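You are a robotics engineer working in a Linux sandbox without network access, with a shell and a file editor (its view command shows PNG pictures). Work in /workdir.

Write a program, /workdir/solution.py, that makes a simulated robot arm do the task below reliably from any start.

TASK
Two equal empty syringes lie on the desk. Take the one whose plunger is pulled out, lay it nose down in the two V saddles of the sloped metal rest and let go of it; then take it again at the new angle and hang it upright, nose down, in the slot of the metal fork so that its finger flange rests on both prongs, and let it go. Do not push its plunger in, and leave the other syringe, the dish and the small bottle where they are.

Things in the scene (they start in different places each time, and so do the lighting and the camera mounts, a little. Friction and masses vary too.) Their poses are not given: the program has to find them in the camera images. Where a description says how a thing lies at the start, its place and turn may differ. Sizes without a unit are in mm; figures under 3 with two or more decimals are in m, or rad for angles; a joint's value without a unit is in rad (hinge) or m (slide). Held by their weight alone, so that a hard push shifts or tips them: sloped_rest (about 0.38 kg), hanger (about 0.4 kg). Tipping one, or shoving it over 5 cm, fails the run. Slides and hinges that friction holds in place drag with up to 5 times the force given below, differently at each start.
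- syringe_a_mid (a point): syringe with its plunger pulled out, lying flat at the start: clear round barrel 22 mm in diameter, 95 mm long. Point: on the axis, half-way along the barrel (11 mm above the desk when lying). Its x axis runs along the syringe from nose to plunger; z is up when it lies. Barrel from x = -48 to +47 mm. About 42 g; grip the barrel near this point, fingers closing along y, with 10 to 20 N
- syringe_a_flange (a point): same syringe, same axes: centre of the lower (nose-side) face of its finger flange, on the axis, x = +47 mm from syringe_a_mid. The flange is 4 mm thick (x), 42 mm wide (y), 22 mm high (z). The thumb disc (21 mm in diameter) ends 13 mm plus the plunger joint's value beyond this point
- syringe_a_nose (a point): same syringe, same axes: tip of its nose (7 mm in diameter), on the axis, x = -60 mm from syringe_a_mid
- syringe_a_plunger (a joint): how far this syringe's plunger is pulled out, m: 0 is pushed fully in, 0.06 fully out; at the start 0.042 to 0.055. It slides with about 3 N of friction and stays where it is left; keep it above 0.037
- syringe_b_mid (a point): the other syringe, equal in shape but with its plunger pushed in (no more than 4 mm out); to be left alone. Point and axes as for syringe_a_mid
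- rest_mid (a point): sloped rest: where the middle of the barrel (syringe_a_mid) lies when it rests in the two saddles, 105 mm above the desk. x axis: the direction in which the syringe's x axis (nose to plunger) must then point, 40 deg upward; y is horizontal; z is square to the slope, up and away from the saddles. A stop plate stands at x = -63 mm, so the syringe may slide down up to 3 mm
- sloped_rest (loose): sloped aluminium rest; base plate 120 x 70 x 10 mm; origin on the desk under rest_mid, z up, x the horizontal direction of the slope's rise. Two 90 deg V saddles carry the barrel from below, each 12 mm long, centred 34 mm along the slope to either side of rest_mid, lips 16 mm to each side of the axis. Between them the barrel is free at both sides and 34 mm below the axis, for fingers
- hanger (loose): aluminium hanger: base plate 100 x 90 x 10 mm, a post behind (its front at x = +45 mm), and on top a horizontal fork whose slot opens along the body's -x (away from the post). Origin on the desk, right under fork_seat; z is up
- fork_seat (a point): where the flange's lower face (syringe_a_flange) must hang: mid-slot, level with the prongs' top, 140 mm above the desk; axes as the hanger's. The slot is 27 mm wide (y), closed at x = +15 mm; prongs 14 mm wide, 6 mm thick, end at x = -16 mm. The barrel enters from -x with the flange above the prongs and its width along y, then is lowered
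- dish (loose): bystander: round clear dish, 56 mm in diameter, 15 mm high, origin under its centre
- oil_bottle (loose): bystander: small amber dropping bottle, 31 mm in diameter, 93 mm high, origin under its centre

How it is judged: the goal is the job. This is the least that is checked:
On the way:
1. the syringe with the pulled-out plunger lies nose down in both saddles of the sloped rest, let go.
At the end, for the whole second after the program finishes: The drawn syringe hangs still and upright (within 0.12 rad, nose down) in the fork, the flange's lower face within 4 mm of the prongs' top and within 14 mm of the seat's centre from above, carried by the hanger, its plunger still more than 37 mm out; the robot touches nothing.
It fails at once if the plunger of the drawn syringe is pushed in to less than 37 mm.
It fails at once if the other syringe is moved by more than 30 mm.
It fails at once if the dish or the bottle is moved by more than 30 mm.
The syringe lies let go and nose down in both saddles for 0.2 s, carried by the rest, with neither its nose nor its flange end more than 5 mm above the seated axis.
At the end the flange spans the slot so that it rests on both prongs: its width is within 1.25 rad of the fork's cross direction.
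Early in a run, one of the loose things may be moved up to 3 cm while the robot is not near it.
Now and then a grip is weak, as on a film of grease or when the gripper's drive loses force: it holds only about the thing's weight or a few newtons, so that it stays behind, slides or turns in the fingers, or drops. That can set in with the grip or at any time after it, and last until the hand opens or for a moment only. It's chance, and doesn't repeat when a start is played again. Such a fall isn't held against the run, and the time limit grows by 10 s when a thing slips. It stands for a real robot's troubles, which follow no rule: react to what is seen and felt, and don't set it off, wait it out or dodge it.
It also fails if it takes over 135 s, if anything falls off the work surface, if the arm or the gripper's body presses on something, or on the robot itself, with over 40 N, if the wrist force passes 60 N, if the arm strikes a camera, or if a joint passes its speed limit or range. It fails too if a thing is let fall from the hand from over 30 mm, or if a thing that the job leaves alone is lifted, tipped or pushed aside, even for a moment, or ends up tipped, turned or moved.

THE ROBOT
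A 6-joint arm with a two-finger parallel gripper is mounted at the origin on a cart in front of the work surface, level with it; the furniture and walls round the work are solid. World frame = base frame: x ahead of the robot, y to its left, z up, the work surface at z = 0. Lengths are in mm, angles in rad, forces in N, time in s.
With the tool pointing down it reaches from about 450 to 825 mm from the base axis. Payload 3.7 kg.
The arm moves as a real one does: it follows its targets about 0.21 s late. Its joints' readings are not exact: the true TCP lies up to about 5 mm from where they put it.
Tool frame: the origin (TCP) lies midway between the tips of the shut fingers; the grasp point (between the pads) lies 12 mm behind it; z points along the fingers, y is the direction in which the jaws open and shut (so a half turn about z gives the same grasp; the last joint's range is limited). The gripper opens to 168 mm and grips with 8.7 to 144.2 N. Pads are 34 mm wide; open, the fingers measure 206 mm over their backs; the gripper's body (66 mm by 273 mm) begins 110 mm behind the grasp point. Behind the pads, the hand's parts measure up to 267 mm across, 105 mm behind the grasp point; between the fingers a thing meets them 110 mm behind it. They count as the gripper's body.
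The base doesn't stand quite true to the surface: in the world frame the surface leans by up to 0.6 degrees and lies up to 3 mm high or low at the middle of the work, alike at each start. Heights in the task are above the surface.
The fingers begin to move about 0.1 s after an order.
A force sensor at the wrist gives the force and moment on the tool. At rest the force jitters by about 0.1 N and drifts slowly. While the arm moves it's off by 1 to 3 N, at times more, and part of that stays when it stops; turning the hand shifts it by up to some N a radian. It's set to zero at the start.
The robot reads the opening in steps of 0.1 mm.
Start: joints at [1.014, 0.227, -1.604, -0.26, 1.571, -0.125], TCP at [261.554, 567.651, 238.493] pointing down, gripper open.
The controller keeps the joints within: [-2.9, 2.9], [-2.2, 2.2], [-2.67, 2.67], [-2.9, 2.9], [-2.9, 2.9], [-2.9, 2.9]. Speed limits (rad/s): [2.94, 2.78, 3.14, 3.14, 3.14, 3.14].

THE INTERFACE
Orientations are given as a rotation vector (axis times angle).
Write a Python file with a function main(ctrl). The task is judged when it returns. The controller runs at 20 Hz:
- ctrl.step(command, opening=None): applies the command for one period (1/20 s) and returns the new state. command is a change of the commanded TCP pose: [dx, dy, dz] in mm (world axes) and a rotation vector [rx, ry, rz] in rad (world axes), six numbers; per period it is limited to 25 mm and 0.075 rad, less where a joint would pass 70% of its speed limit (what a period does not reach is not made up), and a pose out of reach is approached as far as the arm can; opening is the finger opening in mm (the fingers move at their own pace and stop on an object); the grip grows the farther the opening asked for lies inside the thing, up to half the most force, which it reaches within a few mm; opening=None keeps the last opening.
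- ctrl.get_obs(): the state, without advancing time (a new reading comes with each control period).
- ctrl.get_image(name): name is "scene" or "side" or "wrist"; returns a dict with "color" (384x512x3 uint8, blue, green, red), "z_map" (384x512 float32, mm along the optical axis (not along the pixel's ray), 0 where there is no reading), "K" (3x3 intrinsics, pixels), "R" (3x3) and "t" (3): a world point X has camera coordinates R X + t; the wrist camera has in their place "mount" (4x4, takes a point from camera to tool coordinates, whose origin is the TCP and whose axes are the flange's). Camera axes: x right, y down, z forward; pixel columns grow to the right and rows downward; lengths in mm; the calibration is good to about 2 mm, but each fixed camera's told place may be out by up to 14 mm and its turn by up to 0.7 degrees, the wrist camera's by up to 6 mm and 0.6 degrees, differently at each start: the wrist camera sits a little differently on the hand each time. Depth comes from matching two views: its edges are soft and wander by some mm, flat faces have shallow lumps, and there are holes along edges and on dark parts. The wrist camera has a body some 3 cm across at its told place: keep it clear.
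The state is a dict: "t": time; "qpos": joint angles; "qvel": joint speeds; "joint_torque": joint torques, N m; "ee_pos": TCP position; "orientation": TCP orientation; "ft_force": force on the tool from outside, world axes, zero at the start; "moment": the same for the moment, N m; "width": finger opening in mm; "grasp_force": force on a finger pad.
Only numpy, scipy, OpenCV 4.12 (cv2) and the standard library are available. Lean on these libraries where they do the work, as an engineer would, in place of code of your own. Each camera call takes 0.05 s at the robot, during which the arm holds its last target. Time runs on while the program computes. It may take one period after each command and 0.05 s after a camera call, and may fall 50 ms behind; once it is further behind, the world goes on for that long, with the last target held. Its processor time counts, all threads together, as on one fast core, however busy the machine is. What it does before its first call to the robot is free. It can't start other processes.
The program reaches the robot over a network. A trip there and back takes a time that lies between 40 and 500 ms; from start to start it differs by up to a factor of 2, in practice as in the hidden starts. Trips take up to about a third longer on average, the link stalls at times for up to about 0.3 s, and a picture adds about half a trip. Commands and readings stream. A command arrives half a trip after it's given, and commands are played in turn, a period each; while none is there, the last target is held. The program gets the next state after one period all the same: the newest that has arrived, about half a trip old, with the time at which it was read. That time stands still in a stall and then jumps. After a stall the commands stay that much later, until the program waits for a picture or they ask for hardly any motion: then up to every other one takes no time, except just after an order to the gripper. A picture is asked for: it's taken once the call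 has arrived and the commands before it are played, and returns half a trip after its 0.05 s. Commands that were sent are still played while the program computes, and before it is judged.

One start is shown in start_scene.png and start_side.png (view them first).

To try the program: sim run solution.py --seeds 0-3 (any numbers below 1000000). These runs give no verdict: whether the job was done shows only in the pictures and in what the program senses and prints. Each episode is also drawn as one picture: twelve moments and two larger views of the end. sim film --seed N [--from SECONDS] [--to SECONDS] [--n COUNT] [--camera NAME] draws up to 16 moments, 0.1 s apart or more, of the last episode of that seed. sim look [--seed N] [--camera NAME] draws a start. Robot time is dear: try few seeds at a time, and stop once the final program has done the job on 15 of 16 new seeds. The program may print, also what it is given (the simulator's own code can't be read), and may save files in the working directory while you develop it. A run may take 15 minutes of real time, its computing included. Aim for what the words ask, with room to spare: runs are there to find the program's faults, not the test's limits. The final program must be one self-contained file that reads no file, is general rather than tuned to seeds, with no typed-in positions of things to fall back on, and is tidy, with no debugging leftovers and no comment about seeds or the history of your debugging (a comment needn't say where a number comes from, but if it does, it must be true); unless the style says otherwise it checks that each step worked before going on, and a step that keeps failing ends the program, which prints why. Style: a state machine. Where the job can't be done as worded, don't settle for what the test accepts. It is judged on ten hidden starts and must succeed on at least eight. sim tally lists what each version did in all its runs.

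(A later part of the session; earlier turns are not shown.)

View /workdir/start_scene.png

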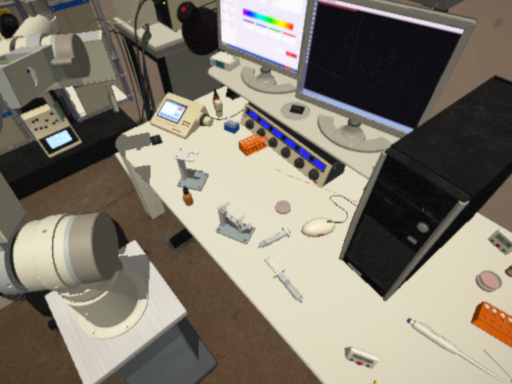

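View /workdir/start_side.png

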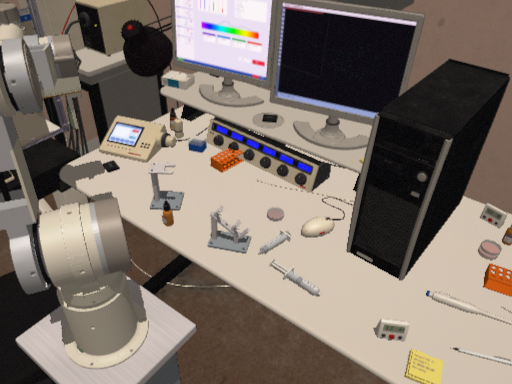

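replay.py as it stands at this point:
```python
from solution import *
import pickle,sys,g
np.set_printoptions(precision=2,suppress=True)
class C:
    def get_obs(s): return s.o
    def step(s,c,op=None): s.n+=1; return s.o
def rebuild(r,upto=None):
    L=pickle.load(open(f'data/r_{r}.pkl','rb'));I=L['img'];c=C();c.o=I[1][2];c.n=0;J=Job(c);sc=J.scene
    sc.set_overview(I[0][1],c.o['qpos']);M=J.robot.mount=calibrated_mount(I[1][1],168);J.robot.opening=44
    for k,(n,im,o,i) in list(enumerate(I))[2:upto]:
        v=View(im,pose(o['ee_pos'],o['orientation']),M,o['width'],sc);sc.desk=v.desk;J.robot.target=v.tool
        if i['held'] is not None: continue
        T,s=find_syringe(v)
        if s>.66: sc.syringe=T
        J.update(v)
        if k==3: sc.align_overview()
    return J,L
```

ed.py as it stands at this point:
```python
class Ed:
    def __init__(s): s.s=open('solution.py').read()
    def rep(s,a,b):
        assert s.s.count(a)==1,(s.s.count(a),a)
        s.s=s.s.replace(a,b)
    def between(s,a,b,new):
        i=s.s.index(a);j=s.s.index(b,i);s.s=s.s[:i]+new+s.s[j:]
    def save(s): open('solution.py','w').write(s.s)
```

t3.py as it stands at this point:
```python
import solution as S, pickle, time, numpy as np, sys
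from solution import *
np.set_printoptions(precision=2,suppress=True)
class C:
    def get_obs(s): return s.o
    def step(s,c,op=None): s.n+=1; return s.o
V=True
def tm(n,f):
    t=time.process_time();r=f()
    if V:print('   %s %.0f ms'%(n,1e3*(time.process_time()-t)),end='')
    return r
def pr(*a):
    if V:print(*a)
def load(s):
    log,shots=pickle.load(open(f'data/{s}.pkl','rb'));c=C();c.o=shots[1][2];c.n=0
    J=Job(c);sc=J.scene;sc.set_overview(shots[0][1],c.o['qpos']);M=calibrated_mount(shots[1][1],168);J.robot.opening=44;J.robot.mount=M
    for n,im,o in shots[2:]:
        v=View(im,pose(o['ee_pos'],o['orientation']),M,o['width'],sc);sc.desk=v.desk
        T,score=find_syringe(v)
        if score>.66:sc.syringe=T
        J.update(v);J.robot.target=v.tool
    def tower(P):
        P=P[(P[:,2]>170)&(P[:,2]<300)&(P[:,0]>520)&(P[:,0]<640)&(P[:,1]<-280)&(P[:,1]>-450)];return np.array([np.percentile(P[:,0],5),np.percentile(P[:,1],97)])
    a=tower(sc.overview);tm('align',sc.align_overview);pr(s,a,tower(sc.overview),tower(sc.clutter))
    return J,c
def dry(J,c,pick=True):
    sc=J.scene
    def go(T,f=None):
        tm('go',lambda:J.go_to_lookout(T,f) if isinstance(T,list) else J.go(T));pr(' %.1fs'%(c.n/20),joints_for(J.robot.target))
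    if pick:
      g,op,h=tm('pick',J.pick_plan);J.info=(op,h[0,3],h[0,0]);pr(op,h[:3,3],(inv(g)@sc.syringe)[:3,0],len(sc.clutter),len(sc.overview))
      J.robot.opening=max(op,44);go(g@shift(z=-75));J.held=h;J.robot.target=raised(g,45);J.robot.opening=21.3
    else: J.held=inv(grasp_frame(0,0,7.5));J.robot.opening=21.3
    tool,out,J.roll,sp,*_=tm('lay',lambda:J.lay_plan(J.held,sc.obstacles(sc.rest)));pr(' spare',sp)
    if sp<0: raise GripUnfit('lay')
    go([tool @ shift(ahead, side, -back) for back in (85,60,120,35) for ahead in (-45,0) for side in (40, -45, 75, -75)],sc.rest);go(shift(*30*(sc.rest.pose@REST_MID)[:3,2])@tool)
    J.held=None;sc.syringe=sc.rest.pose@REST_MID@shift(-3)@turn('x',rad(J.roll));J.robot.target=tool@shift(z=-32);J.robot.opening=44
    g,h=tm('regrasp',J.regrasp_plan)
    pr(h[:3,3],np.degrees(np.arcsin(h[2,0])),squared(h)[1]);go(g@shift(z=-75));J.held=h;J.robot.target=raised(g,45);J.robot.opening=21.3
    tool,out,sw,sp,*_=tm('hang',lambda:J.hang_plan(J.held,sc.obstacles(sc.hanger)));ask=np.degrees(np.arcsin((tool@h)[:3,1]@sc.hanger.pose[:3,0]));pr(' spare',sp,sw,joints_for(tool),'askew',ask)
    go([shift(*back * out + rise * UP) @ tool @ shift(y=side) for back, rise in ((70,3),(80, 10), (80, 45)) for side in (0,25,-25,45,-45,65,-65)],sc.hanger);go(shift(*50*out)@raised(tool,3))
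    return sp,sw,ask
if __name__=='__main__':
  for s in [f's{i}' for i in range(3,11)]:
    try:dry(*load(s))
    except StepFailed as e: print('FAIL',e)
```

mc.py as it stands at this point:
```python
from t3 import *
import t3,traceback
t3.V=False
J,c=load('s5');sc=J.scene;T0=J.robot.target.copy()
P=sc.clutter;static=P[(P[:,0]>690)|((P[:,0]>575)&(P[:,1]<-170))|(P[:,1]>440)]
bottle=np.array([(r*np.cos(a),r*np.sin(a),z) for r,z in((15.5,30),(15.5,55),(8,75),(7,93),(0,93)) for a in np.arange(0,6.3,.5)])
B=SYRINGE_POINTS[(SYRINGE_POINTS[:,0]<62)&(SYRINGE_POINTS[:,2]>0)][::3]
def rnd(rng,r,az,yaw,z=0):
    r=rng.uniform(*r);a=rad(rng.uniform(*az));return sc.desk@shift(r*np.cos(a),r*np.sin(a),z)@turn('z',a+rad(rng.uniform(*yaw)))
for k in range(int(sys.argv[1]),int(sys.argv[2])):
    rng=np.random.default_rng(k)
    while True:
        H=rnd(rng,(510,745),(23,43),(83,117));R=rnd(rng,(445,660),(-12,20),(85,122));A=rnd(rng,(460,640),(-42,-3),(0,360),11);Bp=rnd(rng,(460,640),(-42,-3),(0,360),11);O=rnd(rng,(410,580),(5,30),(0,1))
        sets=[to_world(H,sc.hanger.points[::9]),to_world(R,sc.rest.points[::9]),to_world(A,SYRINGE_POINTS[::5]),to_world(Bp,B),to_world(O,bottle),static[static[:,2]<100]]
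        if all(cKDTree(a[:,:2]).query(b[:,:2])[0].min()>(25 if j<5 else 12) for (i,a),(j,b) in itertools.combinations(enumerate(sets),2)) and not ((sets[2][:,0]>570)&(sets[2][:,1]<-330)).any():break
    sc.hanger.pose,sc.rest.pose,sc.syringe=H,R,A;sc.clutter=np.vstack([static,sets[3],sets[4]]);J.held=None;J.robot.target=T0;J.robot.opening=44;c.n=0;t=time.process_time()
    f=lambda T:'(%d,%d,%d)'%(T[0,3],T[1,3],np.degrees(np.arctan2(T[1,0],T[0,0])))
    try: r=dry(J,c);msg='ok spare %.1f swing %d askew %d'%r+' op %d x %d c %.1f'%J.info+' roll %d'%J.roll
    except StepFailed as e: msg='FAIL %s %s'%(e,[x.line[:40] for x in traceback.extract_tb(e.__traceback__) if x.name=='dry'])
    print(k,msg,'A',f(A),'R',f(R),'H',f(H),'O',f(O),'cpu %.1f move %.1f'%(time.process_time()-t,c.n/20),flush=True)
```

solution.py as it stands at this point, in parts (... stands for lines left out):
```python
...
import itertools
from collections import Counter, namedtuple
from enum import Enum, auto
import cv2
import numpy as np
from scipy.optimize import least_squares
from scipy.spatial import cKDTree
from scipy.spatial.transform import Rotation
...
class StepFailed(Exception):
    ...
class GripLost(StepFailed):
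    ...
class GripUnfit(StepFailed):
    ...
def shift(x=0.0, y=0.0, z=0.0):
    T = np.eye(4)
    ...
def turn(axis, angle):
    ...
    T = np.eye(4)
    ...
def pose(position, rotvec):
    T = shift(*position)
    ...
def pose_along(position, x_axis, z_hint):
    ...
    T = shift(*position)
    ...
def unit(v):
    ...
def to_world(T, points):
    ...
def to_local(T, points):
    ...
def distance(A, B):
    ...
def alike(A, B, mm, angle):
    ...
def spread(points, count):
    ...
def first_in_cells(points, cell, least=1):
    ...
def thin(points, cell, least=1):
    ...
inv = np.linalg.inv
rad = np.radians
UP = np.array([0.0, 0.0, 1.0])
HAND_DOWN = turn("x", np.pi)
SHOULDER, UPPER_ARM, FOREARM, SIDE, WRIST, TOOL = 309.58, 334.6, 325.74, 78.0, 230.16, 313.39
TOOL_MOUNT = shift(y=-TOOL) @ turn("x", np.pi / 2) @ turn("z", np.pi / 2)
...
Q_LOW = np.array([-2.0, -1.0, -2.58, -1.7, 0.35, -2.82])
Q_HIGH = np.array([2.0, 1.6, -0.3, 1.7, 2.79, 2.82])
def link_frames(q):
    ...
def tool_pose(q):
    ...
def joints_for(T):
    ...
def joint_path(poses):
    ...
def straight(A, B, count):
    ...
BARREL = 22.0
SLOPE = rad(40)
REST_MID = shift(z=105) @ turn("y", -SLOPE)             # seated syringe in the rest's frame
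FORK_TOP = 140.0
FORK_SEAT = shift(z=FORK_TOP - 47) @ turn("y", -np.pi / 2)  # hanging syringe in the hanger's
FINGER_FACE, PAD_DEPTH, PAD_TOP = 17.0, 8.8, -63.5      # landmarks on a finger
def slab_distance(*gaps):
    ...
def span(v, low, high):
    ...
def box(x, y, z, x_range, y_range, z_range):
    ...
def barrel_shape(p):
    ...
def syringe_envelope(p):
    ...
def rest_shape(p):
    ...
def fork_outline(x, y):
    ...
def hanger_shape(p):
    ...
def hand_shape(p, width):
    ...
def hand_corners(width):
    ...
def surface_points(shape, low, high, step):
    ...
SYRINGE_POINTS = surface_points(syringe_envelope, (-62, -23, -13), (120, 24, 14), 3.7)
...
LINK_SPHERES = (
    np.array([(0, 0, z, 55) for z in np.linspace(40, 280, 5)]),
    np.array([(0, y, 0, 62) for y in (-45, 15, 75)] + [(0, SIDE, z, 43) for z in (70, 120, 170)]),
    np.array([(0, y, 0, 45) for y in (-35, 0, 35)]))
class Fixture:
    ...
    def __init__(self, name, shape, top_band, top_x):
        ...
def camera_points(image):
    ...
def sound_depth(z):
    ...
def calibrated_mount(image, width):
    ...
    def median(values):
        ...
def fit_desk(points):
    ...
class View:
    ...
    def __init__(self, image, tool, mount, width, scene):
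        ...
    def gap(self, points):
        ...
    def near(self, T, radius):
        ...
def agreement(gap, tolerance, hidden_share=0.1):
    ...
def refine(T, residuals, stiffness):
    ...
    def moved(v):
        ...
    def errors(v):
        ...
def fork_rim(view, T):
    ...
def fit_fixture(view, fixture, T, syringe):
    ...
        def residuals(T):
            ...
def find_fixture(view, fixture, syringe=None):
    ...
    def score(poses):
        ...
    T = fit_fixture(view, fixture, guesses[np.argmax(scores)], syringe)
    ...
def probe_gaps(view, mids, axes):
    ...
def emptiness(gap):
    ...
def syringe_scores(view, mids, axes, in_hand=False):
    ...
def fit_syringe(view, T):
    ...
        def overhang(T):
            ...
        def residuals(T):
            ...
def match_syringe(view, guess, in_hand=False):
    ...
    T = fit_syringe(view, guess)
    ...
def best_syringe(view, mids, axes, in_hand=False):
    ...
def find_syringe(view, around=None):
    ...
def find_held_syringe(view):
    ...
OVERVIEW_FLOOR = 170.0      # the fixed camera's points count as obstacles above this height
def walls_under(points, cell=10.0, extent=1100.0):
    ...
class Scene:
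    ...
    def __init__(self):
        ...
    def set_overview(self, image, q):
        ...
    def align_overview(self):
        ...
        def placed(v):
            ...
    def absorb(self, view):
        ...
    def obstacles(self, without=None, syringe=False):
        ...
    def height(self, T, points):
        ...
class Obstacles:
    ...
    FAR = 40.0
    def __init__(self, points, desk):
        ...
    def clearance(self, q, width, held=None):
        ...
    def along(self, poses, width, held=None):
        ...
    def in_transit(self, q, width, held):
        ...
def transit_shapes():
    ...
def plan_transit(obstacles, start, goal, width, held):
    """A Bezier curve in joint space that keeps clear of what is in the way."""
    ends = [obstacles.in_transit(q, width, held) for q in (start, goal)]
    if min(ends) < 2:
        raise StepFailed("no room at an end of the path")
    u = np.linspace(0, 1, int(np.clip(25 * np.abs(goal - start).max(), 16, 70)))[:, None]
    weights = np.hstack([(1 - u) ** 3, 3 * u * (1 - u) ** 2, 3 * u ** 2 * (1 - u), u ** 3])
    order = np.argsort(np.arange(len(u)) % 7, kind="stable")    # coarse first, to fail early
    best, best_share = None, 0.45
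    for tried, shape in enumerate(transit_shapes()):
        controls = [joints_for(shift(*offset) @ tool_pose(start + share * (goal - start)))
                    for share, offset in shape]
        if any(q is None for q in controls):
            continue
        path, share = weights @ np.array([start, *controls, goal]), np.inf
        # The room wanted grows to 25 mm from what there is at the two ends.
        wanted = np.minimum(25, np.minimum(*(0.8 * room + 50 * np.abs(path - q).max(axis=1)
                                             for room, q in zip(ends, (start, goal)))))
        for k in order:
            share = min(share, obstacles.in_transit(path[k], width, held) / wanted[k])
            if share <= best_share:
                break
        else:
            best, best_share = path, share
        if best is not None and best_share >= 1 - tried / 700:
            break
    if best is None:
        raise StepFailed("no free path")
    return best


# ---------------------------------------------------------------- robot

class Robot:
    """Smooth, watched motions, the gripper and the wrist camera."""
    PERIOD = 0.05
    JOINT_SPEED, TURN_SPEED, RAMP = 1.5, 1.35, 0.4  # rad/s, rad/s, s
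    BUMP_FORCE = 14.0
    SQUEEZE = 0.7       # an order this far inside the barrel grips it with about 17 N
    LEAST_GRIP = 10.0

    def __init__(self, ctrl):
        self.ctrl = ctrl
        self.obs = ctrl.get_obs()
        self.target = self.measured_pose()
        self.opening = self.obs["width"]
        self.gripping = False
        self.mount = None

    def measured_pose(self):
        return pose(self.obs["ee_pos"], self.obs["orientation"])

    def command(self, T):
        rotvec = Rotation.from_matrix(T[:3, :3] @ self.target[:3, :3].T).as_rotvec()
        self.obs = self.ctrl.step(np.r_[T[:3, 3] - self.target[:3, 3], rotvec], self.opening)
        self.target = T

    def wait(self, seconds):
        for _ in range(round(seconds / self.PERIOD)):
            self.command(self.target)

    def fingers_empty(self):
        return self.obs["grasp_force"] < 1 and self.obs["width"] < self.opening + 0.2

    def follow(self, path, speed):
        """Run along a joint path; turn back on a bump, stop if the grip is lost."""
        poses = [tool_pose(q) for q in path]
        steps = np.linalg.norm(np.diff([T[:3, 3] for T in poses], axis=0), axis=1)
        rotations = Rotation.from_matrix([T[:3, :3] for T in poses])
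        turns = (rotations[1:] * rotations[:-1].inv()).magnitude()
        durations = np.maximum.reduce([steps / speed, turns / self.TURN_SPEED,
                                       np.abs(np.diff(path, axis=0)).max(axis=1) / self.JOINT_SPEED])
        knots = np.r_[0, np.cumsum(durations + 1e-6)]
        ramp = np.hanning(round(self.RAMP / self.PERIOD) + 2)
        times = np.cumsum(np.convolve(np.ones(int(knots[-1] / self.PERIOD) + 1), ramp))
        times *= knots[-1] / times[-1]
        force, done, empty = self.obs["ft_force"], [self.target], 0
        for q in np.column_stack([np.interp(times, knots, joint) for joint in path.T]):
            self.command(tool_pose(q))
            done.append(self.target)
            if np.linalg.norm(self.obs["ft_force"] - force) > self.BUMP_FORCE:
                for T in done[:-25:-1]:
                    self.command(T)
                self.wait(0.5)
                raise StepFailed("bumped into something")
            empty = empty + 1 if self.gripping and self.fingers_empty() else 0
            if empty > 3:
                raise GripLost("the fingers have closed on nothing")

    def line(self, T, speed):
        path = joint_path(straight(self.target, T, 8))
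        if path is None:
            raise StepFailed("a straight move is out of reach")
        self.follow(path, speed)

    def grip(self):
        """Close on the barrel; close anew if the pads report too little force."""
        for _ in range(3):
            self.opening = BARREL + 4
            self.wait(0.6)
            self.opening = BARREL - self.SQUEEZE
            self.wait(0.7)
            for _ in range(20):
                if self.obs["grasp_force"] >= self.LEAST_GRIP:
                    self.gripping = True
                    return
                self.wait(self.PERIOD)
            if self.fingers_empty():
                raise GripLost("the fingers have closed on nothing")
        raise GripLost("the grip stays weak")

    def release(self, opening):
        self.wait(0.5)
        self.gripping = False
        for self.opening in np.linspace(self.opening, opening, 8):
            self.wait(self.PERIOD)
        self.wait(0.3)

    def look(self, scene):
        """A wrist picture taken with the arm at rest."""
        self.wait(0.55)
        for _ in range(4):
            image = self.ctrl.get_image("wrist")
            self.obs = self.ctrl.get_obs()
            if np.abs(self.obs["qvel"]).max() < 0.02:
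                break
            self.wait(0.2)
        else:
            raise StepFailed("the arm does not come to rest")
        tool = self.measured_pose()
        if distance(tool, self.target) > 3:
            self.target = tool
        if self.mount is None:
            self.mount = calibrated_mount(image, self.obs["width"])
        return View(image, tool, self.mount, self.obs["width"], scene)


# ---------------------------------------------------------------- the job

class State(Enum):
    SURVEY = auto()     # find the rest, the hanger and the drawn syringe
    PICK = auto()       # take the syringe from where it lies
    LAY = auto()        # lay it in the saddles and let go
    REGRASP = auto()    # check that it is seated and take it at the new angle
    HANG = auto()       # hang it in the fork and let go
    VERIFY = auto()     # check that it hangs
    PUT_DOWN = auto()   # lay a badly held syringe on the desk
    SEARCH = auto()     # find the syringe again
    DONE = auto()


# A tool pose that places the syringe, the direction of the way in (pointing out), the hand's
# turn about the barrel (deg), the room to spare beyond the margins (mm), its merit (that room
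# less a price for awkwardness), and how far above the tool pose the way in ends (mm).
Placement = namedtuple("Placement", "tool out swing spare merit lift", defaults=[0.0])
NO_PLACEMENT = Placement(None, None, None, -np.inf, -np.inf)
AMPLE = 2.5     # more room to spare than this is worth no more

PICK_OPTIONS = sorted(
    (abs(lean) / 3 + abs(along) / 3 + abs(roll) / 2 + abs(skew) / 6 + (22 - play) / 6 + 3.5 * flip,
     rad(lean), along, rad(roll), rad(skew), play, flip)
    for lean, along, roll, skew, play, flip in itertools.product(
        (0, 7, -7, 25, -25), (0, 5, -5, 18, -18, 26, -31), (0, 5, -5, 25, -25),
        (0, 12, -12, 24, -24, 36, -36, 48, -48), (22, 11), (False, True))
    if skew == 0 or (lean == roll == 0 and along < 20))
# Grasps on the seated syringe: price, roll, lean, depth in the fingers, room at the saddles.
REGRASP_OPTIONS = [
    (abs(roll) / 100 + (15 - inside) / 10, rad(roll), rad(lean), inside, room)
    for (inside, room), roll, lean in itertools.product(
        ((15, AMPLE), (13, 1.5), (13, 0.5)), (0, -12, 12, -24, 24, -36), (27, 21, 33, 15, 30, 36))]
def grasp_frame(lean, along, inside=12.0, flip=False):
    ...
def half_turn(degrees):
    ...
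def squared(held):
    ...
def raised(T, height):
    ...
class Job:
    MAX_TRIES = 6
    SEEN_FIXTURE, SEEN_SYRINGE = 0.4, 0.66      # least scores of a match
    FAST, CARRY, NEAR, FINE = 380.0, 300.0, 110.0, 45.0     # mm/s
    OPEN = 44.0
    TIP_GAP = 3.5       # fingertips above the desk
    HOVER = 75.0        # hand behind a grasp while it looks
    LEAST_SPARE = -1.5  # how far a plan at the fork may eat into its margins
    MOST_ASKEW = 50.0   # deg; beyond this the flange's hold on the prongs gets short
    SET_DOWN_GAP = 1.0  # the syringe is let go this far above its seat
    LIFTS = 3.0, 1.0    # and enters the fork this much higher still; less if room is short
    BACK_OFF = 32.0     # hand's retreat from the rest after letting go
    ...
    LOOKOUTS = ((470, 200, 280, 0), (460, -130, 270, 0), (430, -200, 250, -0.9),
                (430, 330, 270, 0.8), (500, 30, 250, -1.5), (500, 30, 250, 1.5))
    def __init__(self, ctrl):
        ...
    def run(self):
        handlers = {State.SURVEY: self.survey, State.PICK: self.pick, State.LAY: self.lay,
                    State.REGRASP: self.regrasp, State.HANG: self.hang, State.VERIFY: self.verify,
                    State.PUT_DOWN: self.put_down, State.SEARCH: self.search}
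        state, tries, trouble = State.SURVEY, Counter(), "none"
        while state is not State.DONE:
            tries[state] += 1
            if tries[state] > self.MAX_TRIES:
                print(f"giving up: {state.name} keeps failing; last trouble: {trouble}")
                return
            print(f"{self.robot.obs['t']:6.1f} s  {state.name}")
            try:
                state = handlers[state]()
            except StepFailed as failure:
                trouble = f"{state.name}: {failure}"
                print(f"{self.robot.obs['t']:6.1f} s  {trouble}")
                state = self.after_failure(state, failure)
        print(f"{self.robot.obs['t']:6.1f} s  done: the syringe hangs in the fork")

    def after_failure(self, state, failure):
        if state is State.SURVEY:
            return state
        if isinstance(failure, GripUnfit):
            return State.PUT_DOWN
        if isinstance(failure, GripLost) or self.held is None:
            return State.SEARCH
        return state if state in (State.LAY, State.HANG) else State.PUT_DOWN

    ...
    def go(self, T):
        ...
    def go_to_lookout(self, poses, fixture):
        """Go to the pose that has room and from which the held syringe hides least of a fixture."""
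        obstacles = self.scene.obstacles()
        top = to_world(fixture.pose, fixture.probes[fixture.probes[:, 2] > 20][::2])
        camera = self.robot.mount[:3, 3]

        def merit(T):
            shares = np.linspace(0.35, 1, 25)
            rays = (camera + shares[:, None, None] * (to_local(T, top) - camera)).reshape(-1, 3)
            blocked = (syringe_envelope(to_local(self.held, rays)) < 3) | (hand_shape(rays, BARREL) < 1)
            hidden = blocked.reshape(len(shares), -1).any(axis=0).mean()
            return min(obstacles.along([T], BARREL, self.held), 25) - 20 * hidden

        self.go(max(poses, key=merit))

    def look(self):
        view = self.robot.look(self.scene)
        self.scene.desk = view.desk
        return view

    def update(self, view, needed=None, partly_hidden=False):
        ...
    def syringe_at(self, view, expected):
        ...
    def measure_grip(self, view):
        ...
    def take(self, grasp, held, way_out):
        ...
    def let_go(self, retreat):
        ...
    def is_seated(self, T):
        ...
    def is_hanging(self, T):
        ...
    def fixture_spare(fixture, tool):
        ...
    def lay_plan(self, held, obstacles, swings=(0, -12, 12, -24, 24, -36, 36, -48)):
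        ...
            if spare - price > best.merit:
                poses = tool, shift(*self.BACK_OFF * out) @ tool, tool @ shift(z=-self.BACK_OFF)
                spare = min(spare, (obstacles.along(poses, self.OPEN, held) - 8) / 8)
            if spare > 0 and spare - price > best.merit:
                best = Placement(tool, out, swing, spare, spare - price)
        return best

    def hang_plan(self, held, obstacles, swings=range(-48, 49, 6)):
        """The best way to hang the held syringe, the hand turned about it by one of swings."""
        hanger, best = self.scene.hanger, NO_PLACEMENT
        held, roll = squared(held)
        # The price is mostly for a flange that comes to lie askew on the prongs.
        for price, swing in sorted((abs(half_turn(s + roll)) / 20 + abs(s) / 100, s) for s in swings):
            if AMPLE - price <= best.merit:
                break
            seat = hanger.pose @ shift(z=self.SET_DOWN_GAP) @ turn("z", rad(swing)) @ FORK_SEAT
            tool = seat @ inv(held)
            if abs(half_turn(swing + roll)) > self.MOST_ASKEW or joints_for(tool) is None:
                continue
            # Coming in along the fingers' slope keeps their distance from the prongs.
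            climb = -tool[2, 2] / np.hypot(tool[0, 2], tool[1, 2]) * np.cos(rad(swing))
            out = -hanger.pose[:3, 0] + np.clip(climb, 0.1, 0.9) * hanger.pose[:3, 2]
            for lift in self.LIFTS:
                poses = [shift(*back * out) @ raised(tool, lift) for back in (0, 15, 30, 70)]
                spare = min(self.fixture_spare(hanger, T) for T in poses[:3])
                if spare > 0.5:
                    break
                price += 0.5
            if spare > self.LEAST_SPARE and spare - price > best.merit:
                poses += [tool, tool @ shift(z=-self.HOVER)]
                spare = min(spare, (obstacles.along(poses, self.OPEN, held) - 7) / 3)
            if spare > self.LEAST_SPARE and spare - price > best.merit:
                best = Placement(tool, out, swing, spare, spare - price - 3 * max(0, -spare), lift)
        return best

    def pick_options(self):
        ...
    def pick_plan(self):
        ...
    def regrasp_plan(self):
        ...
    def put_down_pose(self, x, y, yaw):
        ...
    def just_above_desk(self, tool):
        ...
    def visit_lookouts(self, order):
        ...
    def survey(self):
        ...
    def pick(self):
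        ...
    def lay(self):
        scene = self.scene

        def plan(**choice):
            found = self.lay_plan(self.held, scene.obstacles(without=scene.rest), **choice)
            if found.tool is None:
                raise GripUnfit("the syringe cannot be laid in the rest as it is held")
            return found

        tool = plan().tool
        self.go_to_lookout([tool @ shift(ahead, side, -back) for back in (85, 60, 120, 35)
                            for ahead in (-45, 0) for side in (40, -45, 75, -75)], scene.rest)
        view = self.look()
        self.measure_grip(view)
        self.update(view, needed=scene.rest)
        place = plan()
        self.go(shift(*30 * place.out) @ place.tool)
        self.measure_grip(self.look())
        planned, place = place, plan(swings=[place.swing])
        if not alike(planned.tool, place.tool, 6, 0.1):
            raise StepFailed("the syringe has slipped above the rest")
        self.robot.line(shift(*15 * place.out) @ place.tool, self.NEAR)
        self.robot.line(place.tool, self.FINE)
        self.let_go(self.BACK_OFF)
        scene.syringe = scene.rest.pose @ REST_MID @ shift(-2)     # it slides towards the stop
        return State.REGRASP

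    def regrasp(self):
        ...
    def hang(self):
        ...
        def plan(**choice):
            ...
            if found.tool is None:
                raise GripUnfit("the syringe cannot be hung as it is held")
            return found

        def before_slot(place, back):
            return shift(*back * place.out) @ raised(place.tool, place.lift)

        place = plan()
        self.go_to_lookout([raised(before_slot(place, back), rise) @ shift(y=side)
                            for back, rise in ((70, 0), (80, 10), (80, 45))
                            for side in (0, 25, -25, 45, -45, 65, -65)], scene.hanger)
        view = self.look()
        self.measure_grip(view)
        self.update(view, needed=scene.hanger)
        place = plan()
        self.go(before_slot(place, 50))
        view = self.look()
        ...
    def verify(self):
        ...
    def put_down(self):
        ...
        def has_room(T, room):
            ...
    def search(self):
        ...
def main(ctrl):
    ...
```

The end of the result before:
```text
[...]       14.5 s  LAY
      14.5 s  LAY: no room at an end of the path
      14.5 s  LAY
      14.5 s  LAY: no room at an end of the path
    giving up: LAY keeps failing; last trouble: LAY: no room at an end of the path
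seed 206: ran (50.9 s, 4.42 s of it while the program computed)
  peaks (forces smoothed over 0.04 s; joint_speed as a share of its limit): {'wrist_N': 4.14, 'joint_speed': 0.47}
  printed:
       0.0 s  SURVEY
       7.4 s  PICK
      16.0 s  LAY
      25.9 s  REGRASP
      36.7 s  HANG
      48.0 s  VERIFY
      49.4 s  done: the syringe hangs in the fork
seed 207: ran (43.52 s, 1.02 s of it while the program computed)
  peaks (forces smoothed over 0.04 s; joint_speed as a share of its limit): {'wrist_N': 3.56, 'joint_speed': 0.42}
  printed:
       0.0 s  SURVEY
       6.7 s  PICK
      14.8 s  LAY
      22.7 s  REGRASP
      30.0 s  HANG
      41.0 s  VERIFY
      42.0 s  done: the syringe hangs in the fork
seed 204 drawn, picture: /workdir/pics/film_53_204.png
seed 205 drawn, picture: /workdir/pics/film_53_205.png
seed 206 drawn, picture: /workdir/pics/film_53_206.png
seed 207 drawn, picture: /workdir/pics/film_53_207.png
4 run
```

```bash
cd /workdir && sim run dev.py --seeds 205 2>&1 | tail -12
```

View /workdir/pics/film_53_205.png

```text
      14.8 s  LAY: no room at an end of the path
      14.8 s  LAY
      14.8 s  LAY: no room at an end of the path
      14.8 s  LAY
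      14.8 s  LAY: no room at an end of the path
      14.8 s  LAY
      14.8 s  LAY: no room at an end of the path
    giving up: LAY keeps failing; last trouble: LAY: no room at an end of the path
    data/r_037c.pkl
    max force {'survey': 4.3, 'pick': 4.3} max grip 16.6
seed 205 drawn, picture: /workdir/pics/film_54_205.png
1 run
```

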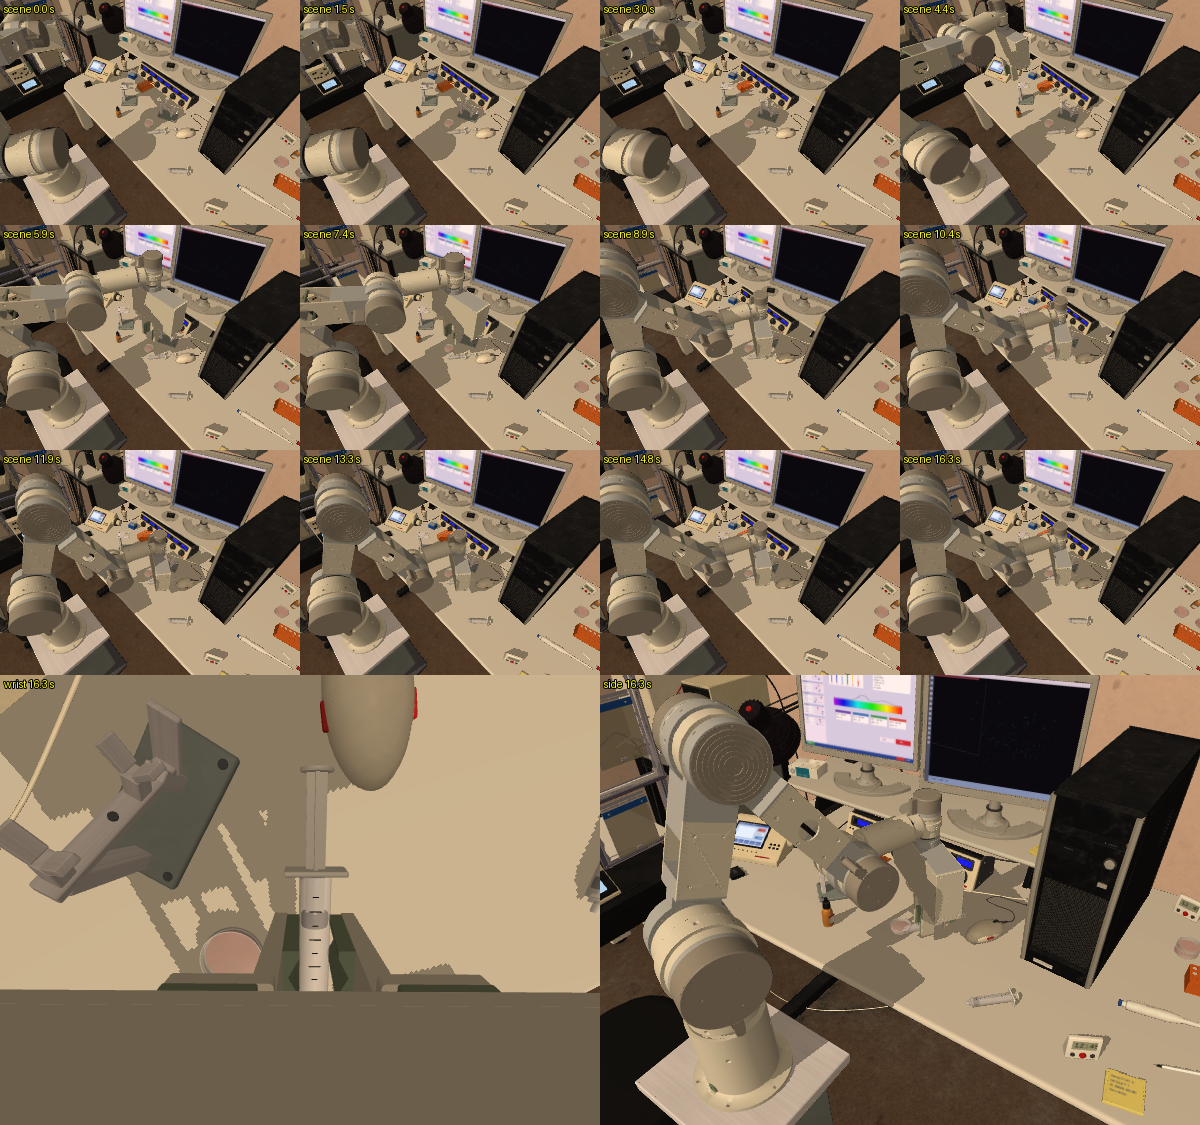

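```bash
cd /workdir && export OPENBLAS_NUM_THREADS=1; cat > t17.py <<'E'
from replay import *
J,L=rebuild('037c');sc=J.scene;R=sc.rest.pose;print(R[:3,3],np.degrees(np.arctan2(R[1,0],R[0,0])))
J.held=L['img'][-1][3]['held'];print(J.held);J.robot.target=pose(L['img'][-1][2]['ee_pos'],L['img'][-1][2]['orientation']);J.robot.opening=21.3
p=J.lay_plan(J.held,sc.obstacles(sc.rest));print(p[1:],joints_for(p.tool));tool=p.tool
ob=sc.obstacles();print('start',ob.in_transit(joints_for(J.robot.target),21.3,J.held))
for back in (85,60,120,35,0):
  for ahead in (-45,0,30):
    print(back,ahead,[round(ob.along([tool@shift(ahead,s,-back)],22,J.held),1) for s in (40,-45,75,-75,0)])
print([ob.along([shift(*b*p.out)@tool],22,J.held) for b in (0,15,30,45,60)])
W=sc.walls;W=W[(np.abs(W[:,1]-R[1,3])<200)&(W[:,0]<900)]
import cv2
im=np.full((900,900,3),255,np.uint8)
def dr(P,c):
    for x,y,z in P: cv2.circle(im,(int(450-y),int(1100-x)),1,c,-1)
dr(sc.walls,(0,0,255));dr(sc.clutter[sc.clutter[:,2]<150],(0,160,0));dr(sc.clutter[sc.clutter[:,2]>=150],(255,0,0));dr(to_world(R,sc.rest.points),(0,0,0));dr(to_world(tool,hand_corners(22)),(255,0,255))
cv2.imwrite('m.png',im)
for T in (tool@shift(0,40,-85),tool@shift(0,-45,-60),tool@shift(-45,-45,-85)):
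    q=joints_for(T)
    if q is None: print('reach');continue
    *links,t=link_frames(q);c=np.vstack([to_world(F,s[:,:3]) for F,s in zip(links,LINK_SPHERES)]);r=np.concatenate([s[:,3] for s in LINK_SPHERES])
    d,i=ob.tree.query(c);k=np.argmin(d-r);h=hand_shape(to_local(t,ob.points),22);print(k,(d-r)[k],ob.points[i[k]],i[k]<len(sc.walls),h.min(),ob.points[h.argmin()],h.argmin()<len(sc.walls))
E
python3 t17.py
```

View /workdir/m.png

```text
[677.45 -66.2    1.55] 113.67756044919693
[[ 1.    0.    0.   -5.  ]
 [-0.   -1.    0.    0.  ]
 [-0.   -0.   -1.   -7.24]
 [ 0.    0.    0.    1.  ]]
(array([ 0.26, -0.59,  0.77]), 0, np.float64(0.8090006183538998), np.float64(0.809000617207984), 0.0) [-0.41  0.94 -0.76  0.42  2.02 -2.52]
start 24.745143706255025
85 -45 [-inf, -inf, -inf, np.float64(-36.7), -inf]
85 0 [-inf, np.float64(-35.0), -inf, np.float64(-39.7), -inf]
85 30 [-inf, np.float64(-14.1), -inf, np.float64(-25.9), -inf]
60 -45 [-inf, np.float64(-36.6), -inf, np.float64(-39.6), -inf]
60 0 [-inf, np.float64(-21.5), -inf, np.float64(-33.6), -inf]
60 30 [-inf, np.float64(-0.5), -inf, np.float64(-12.5), np.float64(18.3)]
120 -45 [-inf, -inf, -inf, -inf, -inf]
120 0 [-inf, -inf, -inf, -inf, -inf]
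120 30 [-inf, -inf, -inf, np.float64(-39.2), -inf]
35 -45 [-inf, np.float64(-35.9), -inf, np.float64(-37.4), -inf]
35 0 [-inf, np.float64(-6.5), -inf, np.float64(-18.1), np.float64(12.8)]
35 30 [np.float64(17.7), np.float64(14.2), -inf, np.float64(2.3), np.float64(28.3)]
0 -45 [-inf, np.float64(-17.8), -inf, np.float64(-30.0), np.float64(-10.2)]
0 0 [np.float64(6.0), np.float64(6.4), -inf, np.float64(1.9), np.float64(0.7)]
0 30 [np.float64(-5.3), np.float64(-1.0), -inf, np.float64(22.7), np.float64(-5.3)]
[np.float64(0.7084970414078171), np.float64(3.0014957617486004), np.float64(13.885071706983734), np.float64(7.521321528419726), -inf]
reach
13 -21.522356814742373 [ 740. -340.  420.] True -5.113847449803302 [ 600. -330.  330.] True
reach
```

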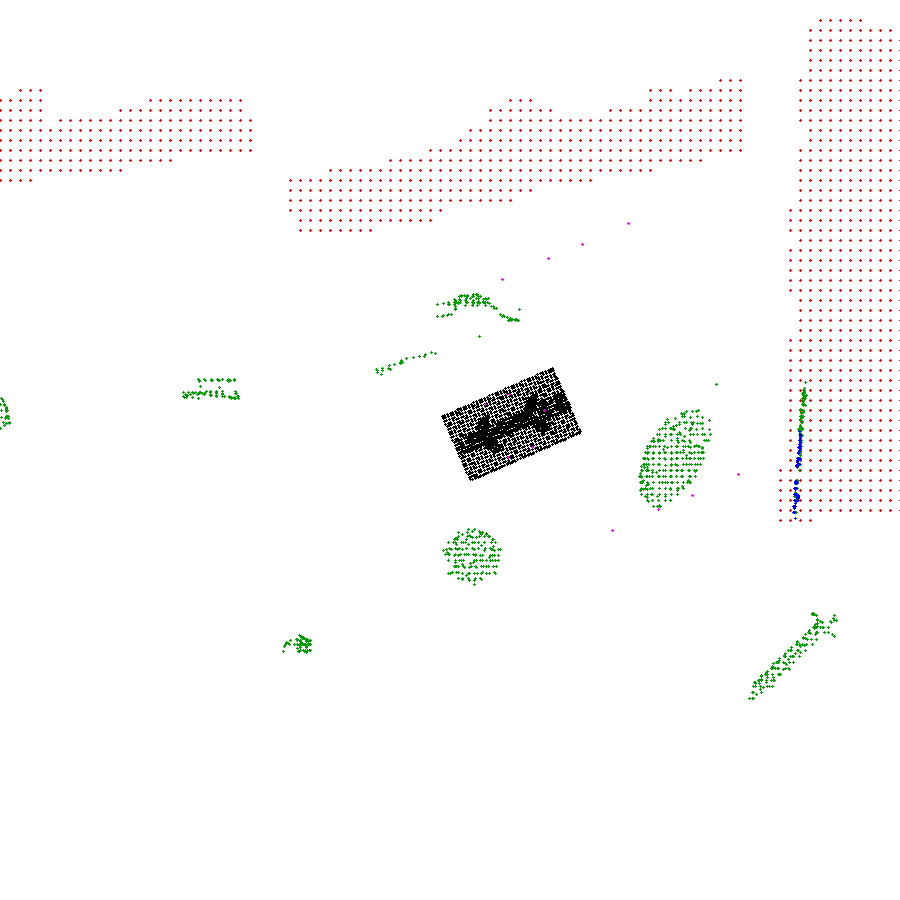

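```bash
cd /workdir && export OPENBLAS_NUM_THREADS=1; cp solution.py sol_21c2.py; cat > e.py <<'E'
from ed import Ed
e=Ed()
e.rep('''        """Go to the pose that has room and from which the held syringe hides least of a fixture."""
''','''        """Go to the pose that has room and from which the held syringe hides least of a fixture.

        If none has much room, they are also tried with the hand turned about the barrel.
        """
''')
e.rep('''        self.go(max(poses, key=merit))
''','''        best = max(poses, key=merit)
        if obstacles.along([best], BARREL, self.held) < 15:
            turns = [self.held @ turn("x", rad(swing)) @ inv(self.held) for swing in (-15, 15, -30, 30)]
            best = max([best] + [T @ turned for turned in turns for T in poses], key=merit)
        self.go(best)
''')
e.rep('''        tool = plan().tool
        self.go_to_lookout([tool @ shift(ahead, side, -back) for back in (85, 60, 120, 35)
                            for ahead in (-45, 0) for side in (40, -45, 75, -75)], scene.rest)
''','''        place = plan()
        self.go_to_lookout([place.tool @ shift(ahead, side, -back) for back in (85, 60, 120, 35)
                            for ahead in (-45, 0) for side in (40, -45, 75, -75)]
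                           + [shift(*self.BACK_OFF * place.out) @ place.tool], scene.rest)
''')
e.rep("state = self.after_failure(state, failure)","state = self.after_failure(state, failure, tries[state])")
e.rep("def after_failure(self, state, failure):","def after_failure(self, state, failure, tries):")
e.rep("        return state if state in (State.LAY, State.HANG) else State.PUT_DOWN","        # A placement is tried again; every third time with a fresh grasp.\n        return state if state in (State.LAY, State.HANG) and tries % 3 else State.PUT_DOWN")
e.save()
E
python3 e.py; grep -n after_failure hooks.py
python3 - <<'E'
s=open('t3.py').read()
s=s.replace("for side in (40, -45, 75, -75)],sc.rest)","for side in (40, -45, 75, -75)]+[shift(*32*out)@tool],sc.rest)")
open('t3.py','w').write(s)
s=open('mc.py').read()
s=s.replace("(510,745),(23,43),(83,117)","(500,765),(20,45),(80,122)").replace("(445,660),(-12,20),(85,122)","(445,715),(-14,20),(80,125)")
open('mc.py','w').write(s)
E
for i in 0 1 2 3; do python3 mc.py $((i*100)) $((i*100+100)) > mc$i.txt & done; wait; cat mc?.txt | grep FAIL; cat mc?.txt | grep -o 'cpu [0-9.]*' | sort -k2 -n | awk '{a[NR]=$2}END{print a[int(NR/2)],a[int(NR*.9)],a[NR]}'
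cat > t18.py <<'E'
from replay import *
import cv2
J,L=rebuild('037c');im=L['img'][0][1]
P=(camera_points(im)[sound_depth(im["z_map"])]-im["t"])@im["R"]
for y in range(-300,500,60):
  print(y,[int(np.percentile(np.r_[0,P[(abs(P[:,0]-x)<15)&(abs(P[:,1]-y)<30),2]],98)) for x in range(720,960,30)])
E
python3 t18.py
```

```text
12 FAIL no grasp fits both the rest and the fork ["g,h=tm('regrasp',J.regrasp_plan)"] A (605,-97,-166) R (516,149,100) H (673,351,145) O (435,140,18) cpu 1.7 move 7.3
24 FAIL no grasp fits both the rest and the fork ["g,h=tm('regrasp',J.regrasp_plan)"] A (391,-290,92) R (541,-25,81) H (649,330,146) O (397,116,16) cpu 1.9 move 3.9
56 FAIL lay ["if sp<0: raise GripUnfit('lay')"] A (525,-289,153) R (694,-132,95) H (637,369,132) O (400,188,25) cpu 3.8 move 2.9
112 FAIL lay ["if sp<0: raise GripUnfit('lay')"] A (517,-320,80) R (440,-88,90) H (400,349,154) O (521,241,25) cpu 1.1 move 2.0
144 FAIL lay ["if sp<0: raise GripUnfit('lay')"] A (542,-61,54) R (656,-116,95) H (574,231,121) O (460,247,28) cpu 4.5 move 1.1
194 FAIL lay ["if sp<0: raise GripUnfit('lay')"] A (598,-162,4) R (465,111,113) H (499,431,154) O (529,192,20) cpu 1.0 move 1.0
210 FAIL lay ["if sp<0: raise GripUnfit('lay')"] A (445,-316,-93) R (697,-134,112) H (401,318,134) O (507,263,27) cpu 6.8 move 1.6
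217 FAIL lay ["if sp<0: raise GripUnfit('lay')"] A (498,-293,-134) R (689,-116,89) H (590,271,115) O (391,184,26) cpu 4.5 move 2.6
220 FAIL no grasp fits both the rest and the fork ["g,h=tm('regrasp',J.regrasp_plan)"] A (564,-38,-58) R (691,-33,111) H (669,305,142) O (538,122,13) cpu 2.2 move 4.5
269 FAIL lay ["if sp<0: raise GripUnfit('lay')"] A (467,-174,-93) R (673,-117,108) H (498,301,121) O (396,210,28) cpu 8.4 move 1.7
289 FAIL lay ["if sp<0: raise GripUnfit('lay')"] A (498,-381,-78) R (456,-84,90) H (497,333,139) O (556,80,9) cpu 0.6 move 1.4
297 FAIL no room to grasp the syringe ["g,op,h=tm('pick',J.pick_plan);J.info=(op"] A (614,-162,0) R (684,-35,97) H (613,226,104) O (454,118,14) cpu 0.7 move 0.0
306 FAIL no free path ['go([tool @ shift(ahead, side, -back) for'] A (513,-366,-136) R (714,-24,122) H (415,395,158) O (426,60,8) cpu 1.6 move 2.7
321 FAIL no grasp fits both the rest and the fork ["g,h=tm('regrasp',J.regrasp_plan)"] A (493,-75,-87) R (651,-1,95) H (674,301,142) O (516,60,7) cpu 1.7 move 5.3
326 FAIL no grasp fits both the rest and the fork ["g,h=tm('regrasp',J.regrasp_plan)"] A (528,-324,84) R (506,98,129) H (673,347,141) O (390,154,21) cpu 2.5 move 5.0
335 FAIL lay ["if sp<0: raise GripUnfit('lay')"] A (516,-354,-75) R (649,135,131) H (407,296,142) O (499,68,8) cpu 1.0 move 2.2
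336 FAIL no grasp fits both the rest and the fork ["g,h=tm('regrasp',J.regrasp_plan)"] A (437,-372,65) R (459,1,103) H (661,354,148) O (504,192,21) cpu 1.4 move 3.9
344 FAIL lay ["if sp<0: raise GripUnfit('lay')"] A (480,-139,-21) R (659,-114,107) H (503,365,151) O (515,57,7) cpu 7.9 move 0.9
345 FAIL lay ["if sp<0: raise GripUnfit('lay')"] A (527,-316,-123) R (686,-113,89) H (611,372,143) O (482,174,20) cpu 2.1 move 3.1
371 FAIL lay ["if sp<0: raise GripUnfit('lay')"] A (485,-202,137) R (666,-122,70) H (648,385,146) O (508,124,13) cpu 9.0 move 2.1
388 FAIL lay ["if sp<0: raise GripUnfit('lay')"] A (412,-358,-103) R (654,-108,114) H (644,351,135) O (562,139,13) cpu 7.7 move 1.8
396 FAIL no grasp fits both the rest and the fork ["g,h=tm('regrasp',J.regrasp_plan)"] A (559,-230,116) R (607,66,129) H (679,334,140) O (398,141,19) cpu 1.6 move 4.2
0.9 2.3 9.0
-300 [24, 10, 0, 0, 0, 0, 0, 298]
-240 [22, 17, 17, 15, 141, 154, 150, 276]
-180 [14, 14, 16, 17, 138, 139, 141, 373]
-120 [23, 14, 54, 105, 138, 139, 265, 537]
-60 [24, 14, 69, 107, 139, 141, 306, 599]
0 [22, 15, 67, 108, 138, 139, 465, 597]
60 [23, 17, 62, 107, 138, 282, 576, 589]
120 [14, 14, 69, 105, 138, 447, 574, 145]
180 [14, 14, 67, 101, 138, 142, 549, 152]
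240 [50, 49, 62, 87, 138, 139, 141, 143]
300 [42, 44, 50, 81, 137, 140, 140, 275]
360 [41, 57, 56, 77, 137, 141, 142, 352]
420 [50, 59, 56, 57, 139, 142, 153, 457]
480 [15, 20, 82, 18, 140, 142, 270, 477]
```

```bash
cd /workdir && export OPENBLAS_NUM_THREADS=1; cat > t19.py <<'E'
from replay import *
import glob,t3
t3.V=False
seen=[]
f=lambda T:(round(np.hypot(*T[:2,3])),round(np.degrees(np.arctan2(T[1,3],T[0,3]))),round(np.degrees(np.arctan2(T[1,0],T[0,0])-np.arctan2(T[1,3],T[0,3]))),T[:2,3].round())
def show(n,sc):
    k=sc.rest.pose[:2,3]
    if any(np.linalg.norm(k-s)<4 for s in seen):return
    seen.append(k);print(n,'R',f(sc.rest.pose),'H',f(sc.hanger.pose))
for i in range(3,11):show(i,t3.load(f's{i}')[0].scene)
for p in glob.glob('data/r_*.pkl'):
    try:show(p,rebuild(p[7:11],5)[0].scene)
    except Exception as e:pass
E
python3 t19.py
```

```text
3 R (636, 2, 106, array([636.,  23.])) H (721, 27, 111, array([640., 332.]))
4 R (522, 16, 101, array([502., 144.])) H (659, 29, 93, array([575., 321.]))
5 R (502, -2, 115, array([501., -18.])) H (671, 25, 113, array([608., 284.]))
6 R (566, 3, 109, array([565.,  29.])) H (628, 37, 107, array([500., 379.]))
7 R (479, 9, 92, array([472.,  78.])) H (556, 30, 105, array([481., 279.]))
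8 R (463, 17, 94, array([442., 137.])) H (641, 33, 102, array([537., 350.]))
9 R (473, -1, 117, array([473., -10.])) H (621, 41, 85, array([468., 408.]))
10 R (643, 10, 101, array([633., 114.])) H (559, 28, 94, array([496., 259.]))
data/r_08a0.pkl R (462, -3, 101, array([461., -24.])) H (701, 28, 119, array([618., 331.]))
data/r_34b4.pkl R (541, 2, 106, array([540.,  19.])) H (612, 28, 100, array([542., 283.]))
data/r_0e49.pkl R (656, -3, 118, array([655., -33.])) H (683, 23, 113, array([627., 270.]))
data/r_98e3.pkl R (579, 7, 81, array([574.,  74.])) H (610, 39, 89, array([476., 382.]))
data/r_5846.pkl R (603, 6, 110, array([600.,  58.])) H (572, 21, 108, array([535., 203.]))
data/r_71cc.pkl R (539, -9, 119, array([533., -82.])) H (652, 25, 118, array([593., 271.]))
data/r_da9f.pkl R (629, 11, 96, array([617., 122.])) H (600, 40, 96, array([462., 382.]))
data/r_49cb.pkl R (606, 6, 90, array([603.,  60.])) H (614, 21, 116, array([574., 218.]))
data/r_7d3c.pkl R (620, 4, 107, array([618.,  45.])) H (580, 36, 81, array([471., 337.]))
data/r_bc98.pkl R (655, 3, 87, array([654.,  30.])) H (643, 22, 121, array([598., 236.]))
data/r_037c.pkl R (681, -6, 119, array([677., -66.])) H (631, 21, 116, array([590., 223.]))
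data/r_7e5f.pkl R (611, 12, 86, array([597., 130.])) H (665, 32, 92, array([562., 355.]))
data/r_e2a3.pkl R (537, 4, 81, array([536.,  39.])) H (551, 24, 109, array([502., 227.]))
```

```bash
cd /workdir && export OPENBLAS_NUM_THREADS=1; cat > e.py <<'E'
from ed import Ed
e=Ed()
e.rep("swings=range(-48, 49, 6)","swings=range(-66, 67, 6)")
e.rep("((15, AMPLE), (13, 1.5), (13, 0.5)), (0, -12, 12, -24, 24, -36), (27, 21, 33, 15, 30, 36))]","((15, AMPLE), (13, 1.5), (13, 0.5)), (0, -12, 12, -24, 24, -36, 36), (27, 21, 33, 15, 30, 36))]")
e.save()
E
python3 e.py;for i in 0 1 2 3; do python3 mc.py $((i*100)) $((i*100+100)) > mc$i.txt & done; wait; cat mc?.txt | grep FAIL | cut -c1-200; cat mc?.txt | grep -o 'cpu [0-9.]*' | sort -k2 -n | awk '{a[NR]=$2}END{print a[int(NR/2)],a[int(NR*.9)],a[NR]}'; cat mc?.txt | grep -E 'swing -(5|6)[0-9]'; cat solution.py hooks.py > dev.py; sim run dev.py --seeds 205 2>&1 | tail -32
```

```text
56 FAIL lay ["if sp<0: raise GripUnfit('lay')"] A (525,-289,153) R (694,-132,95) H (637,369,132) O (400,188,25) cpu 4.0 move 2.9
112 FAIL lay ["if sp<0: raise GripUnfit('lay')"] A (517,-320,80) R (440,-88,90) H (400,349,154) O (521,241,25) cpu 1.1 move 2.0
144 FAIL lay ["if sp<0: raise GripUnfit('lay')"] A (542,-61,54) R (656,-116,95) H (574,231,121) O (460,247,28) cpu 4.6 move 1.1
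194 FAIL lay ["if sp<0: raise GripUnfit('lay')"] A (598,-162,4) R (465,111,113) H (499,431,154) O (529,192,20) cpu 0.9 move 1.0
210 FAIL lay ["if sp<0: raise GripUnfit('lay')"] A (445,-316,-93) R (697,-134,112) H (401,318,134) O (507,263,27) cpu 6.9 move 1.6
217 FAIL lay ["if sp<0: raise GripUnfit('lay')"] A (498,-293,-134) R (689,-116,89) H (590,271,115) O (391,184,26) cpu 4.2 move 2.6
269 FAIL lay ["if sp<0: raise GripUnfit('lay')"] A (467,-174,-93) R (673,-117,108) H (498,301,121) O (396,210,28) cpu 10.7 move 1.7
289 FAIL lay ["if sp<0: raise GripUnfit('lay')"] A (498,-381,-78) R (456,-84,90) H (497,333,139) O (556,80,9) cpu 0.8 move 1.4
297 FAIL no room to grasp the syringe ["g,op,h=tm('pick',J.pick_plan);J.info=(op"] A (614,-162,0) R (684,-35,97) H (613,226,104) O (454,118,14) cpu 0.6 move 0.0
306 FAIL no free path ['go([tool @ shift(ahead, side, -back) for'] A (513,-366,-136) R (714,-24,122) H (415,395,158) O (426,60,8) cpu 1.3 move 2.7
335 FAIL lay ["if sp<0: raise GripUnfit('lay')"] A (516,-354,-75) R (649,135,131) H (407,296,142) O (499,68,8) cpu 0.9 move 2.2
344 FAIL lay ["if sp<0: raise GripUnfit('lay')"] A (480,-139,-21) R (659,-114,107) H (503,365,151) O (515,57,7) cpu 7.8 move 0.9
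345 FAIL lay ["if sp<0: raise GripUnfit('lay')"] A (527,-316,-123) R (686,-113,89) H (611,372,143) O (482,174,20) cpu 2.1 move 3.1
371 FAIL lay ["if sp<0: raise GripUnfit('lay')"] A (485,-202,137) R (666,-122,70) H (648,385,146) O (508,124,13) cpu 9.6 move 2.1
388 FAIL lay ["if sp<0: raise GripUnfit('lay')"] A (412,-358,-103) R (654,-108,114) H (644,351,135) O (562,139,13) cpu 10.4 move 1.8
0.9 2.3 10.7
12 ok spare 0.5 swing -60 askew 35 op 44 x 0 c 1.0 roll 0 A (605,-97,-166) R (516,149,100) H (673,351,145) O (435,140,18) cpu 2.4 move 10.8
24 ok spare 2.5 swing -54 askew 41 op 44 x 0 c 1.0 roll 0 A (391,-290,92) R (541,-25,81) H (649,330,146) O (397,116,16) cpu 1.7 move 7.3
103 ok spare 2.5 swing -66 askew 42 op 44 x 0 c 1.0 roll -48 A (386,-263,-94) R (559,-113,102) H (495,388,159) O (537,188,20) cpu 2.0 move 13.4
203 ok spare 2.5 swing -60 askew 35 op 44 x 0 c 1.0 roll 0 A (470,-160,12) R (597,3,100) H (642,367,150) O (444,122,15) cpu 1.9 move 7.2
205 ok spare 1.7 swing -54 askew 41 op 44 x 0 c 1.0 roll 0 A (426,-336,100) R (496,2,86) H (667,321,140) O (435,216,27) cpu 1.9 move 8.0
220 ok spare 1.5 swing -54 askew 29 op 51 x 5 c 1.0 roll 0 A (564,-38,-58) R (691,-33,111) H (669,305,142) O (538,122,13) cpu 2.2 move 8.1
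236 ok spare 2.5 swing -54 askew 29 op 44 x 0 c 1.0 roll 0 A (453,-157,50) R (643,-4,106) H (635,336,146) O (439,82,10) cpu 1.7 move 7.4
321 ok spare -0.4 swing -66 askew 41 op 44 x 0 c 1.0 roll 0 A (493,-75,-87) R (651,-1,95) H (674,301,142) O (516,60,7) cpu 2.6 move 8.7
326 ok spare 2.1 swing -54 askew 29 op 73 x -5 c 1.0 roll 0 A (528,-324,84) R (506,98,129) H (673,347,141) O (390,154,21) cpu 2.5 move 8.8
336 ok spare 1.8 swing -60 askew 47 op 44 x 0 c 1.0 roll 0 A (437,-372,65) R (459,1,103) H (661,354,148) O (504,192,21) cpu 1.8 move 7.3
396 ok spare 2.5 swing -60 askew 35 op 33 x 0 c 1.0 roll 0 A (559,-230,116) R (607,66,129) H (679,334,140) O (398,141,19) cpu 2.4 move 7.5
seed 205: ran (47.2 s, 2.98 s of it while the program computed)
  peaks (forces smoothed over 0.04 s; joint_speed as a share of its limit): {'wrist_N': 3.28, 'joint_speed': 0.47}
  printed:
       0.0 s  SURVEY
       6.7 s  PICK
            held [-4.1  0.1 -8. ] yaw 0.3 pitch -0.9 roll -0.2 score 0.87 F 16.6 w 21.75 op 21.30
      14.8 s  LAY
            held [-3.9  0.1 -8.1] yaw 0.1 pitch -1.0 roll -0.2 score 0.90 F 16.1 w 21.75 op 21.30
             rest [676.7 -64.3   3.7] yaw 114.1 pitch 0.0 roll 0.1 0.35
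            held [-4.   0.1 -8. ] yaw 0.4 pitch -0.8 roll -0.4 score 0.87 F 16.6 w 21.75 op 21.30
      25.1 s  REGRASP
             rest [676.7 -63.4   4. ] yaw 113.8 pitch -0.1 roll -0.1 0.45
            in rest [-1.9 -1.1 -0.1] yaw -0.3 pitch -0.4 roll 3.1
            held [ -0.9   0.3 -14.6] yaw 0.0 pitch -21.3 roll -24.0 score 0.93 F 16.5 w 21.75 op 21.30
      33.6 s  HANG
            held [ -0.8   0.2 -14.6] yaw -0.1 pitch -21.4 roll -23.8 score 0.89 F 16.7 w 21.75 op 21.30
             hanger [582.9 227.5   3.8] yaw 136.9 pitch 0.0 roll 0.4 0.86
            held [ -0.9   0.2 -14.6] yaw -0.0 pitch -21.3 roll -24.0 score 0.93 F 16.7 w 21.75 op 21.30
             hanger [583.1 227.1   3.9] yaw 137.0 pitch 0.1 roll 0.4 0.85
            held [ -1.    0.1 -14.6] yaw -0.2 pitch -21.3 roll -23.0 score 0.92 F 16.7 w 21.75 op 21.30
      44.6 s  VERIFY
            in fork [46.9 -0.5  0.1] yaw -0.4 pitch -0.1 roll 1.5
      45.7 s  done: the syringe hangs in the fork
    data/r_686e.pkl
    max force {'survey': 4.1, 'pick': 4.6, 'lay': 3.0, 'regrasp': 2.9, 'hang': 4.2, 'verify': 1.3} max grip 16.9
seed 205 drawn, picture: /workdir/pics/film_55_205.png
1 run
```

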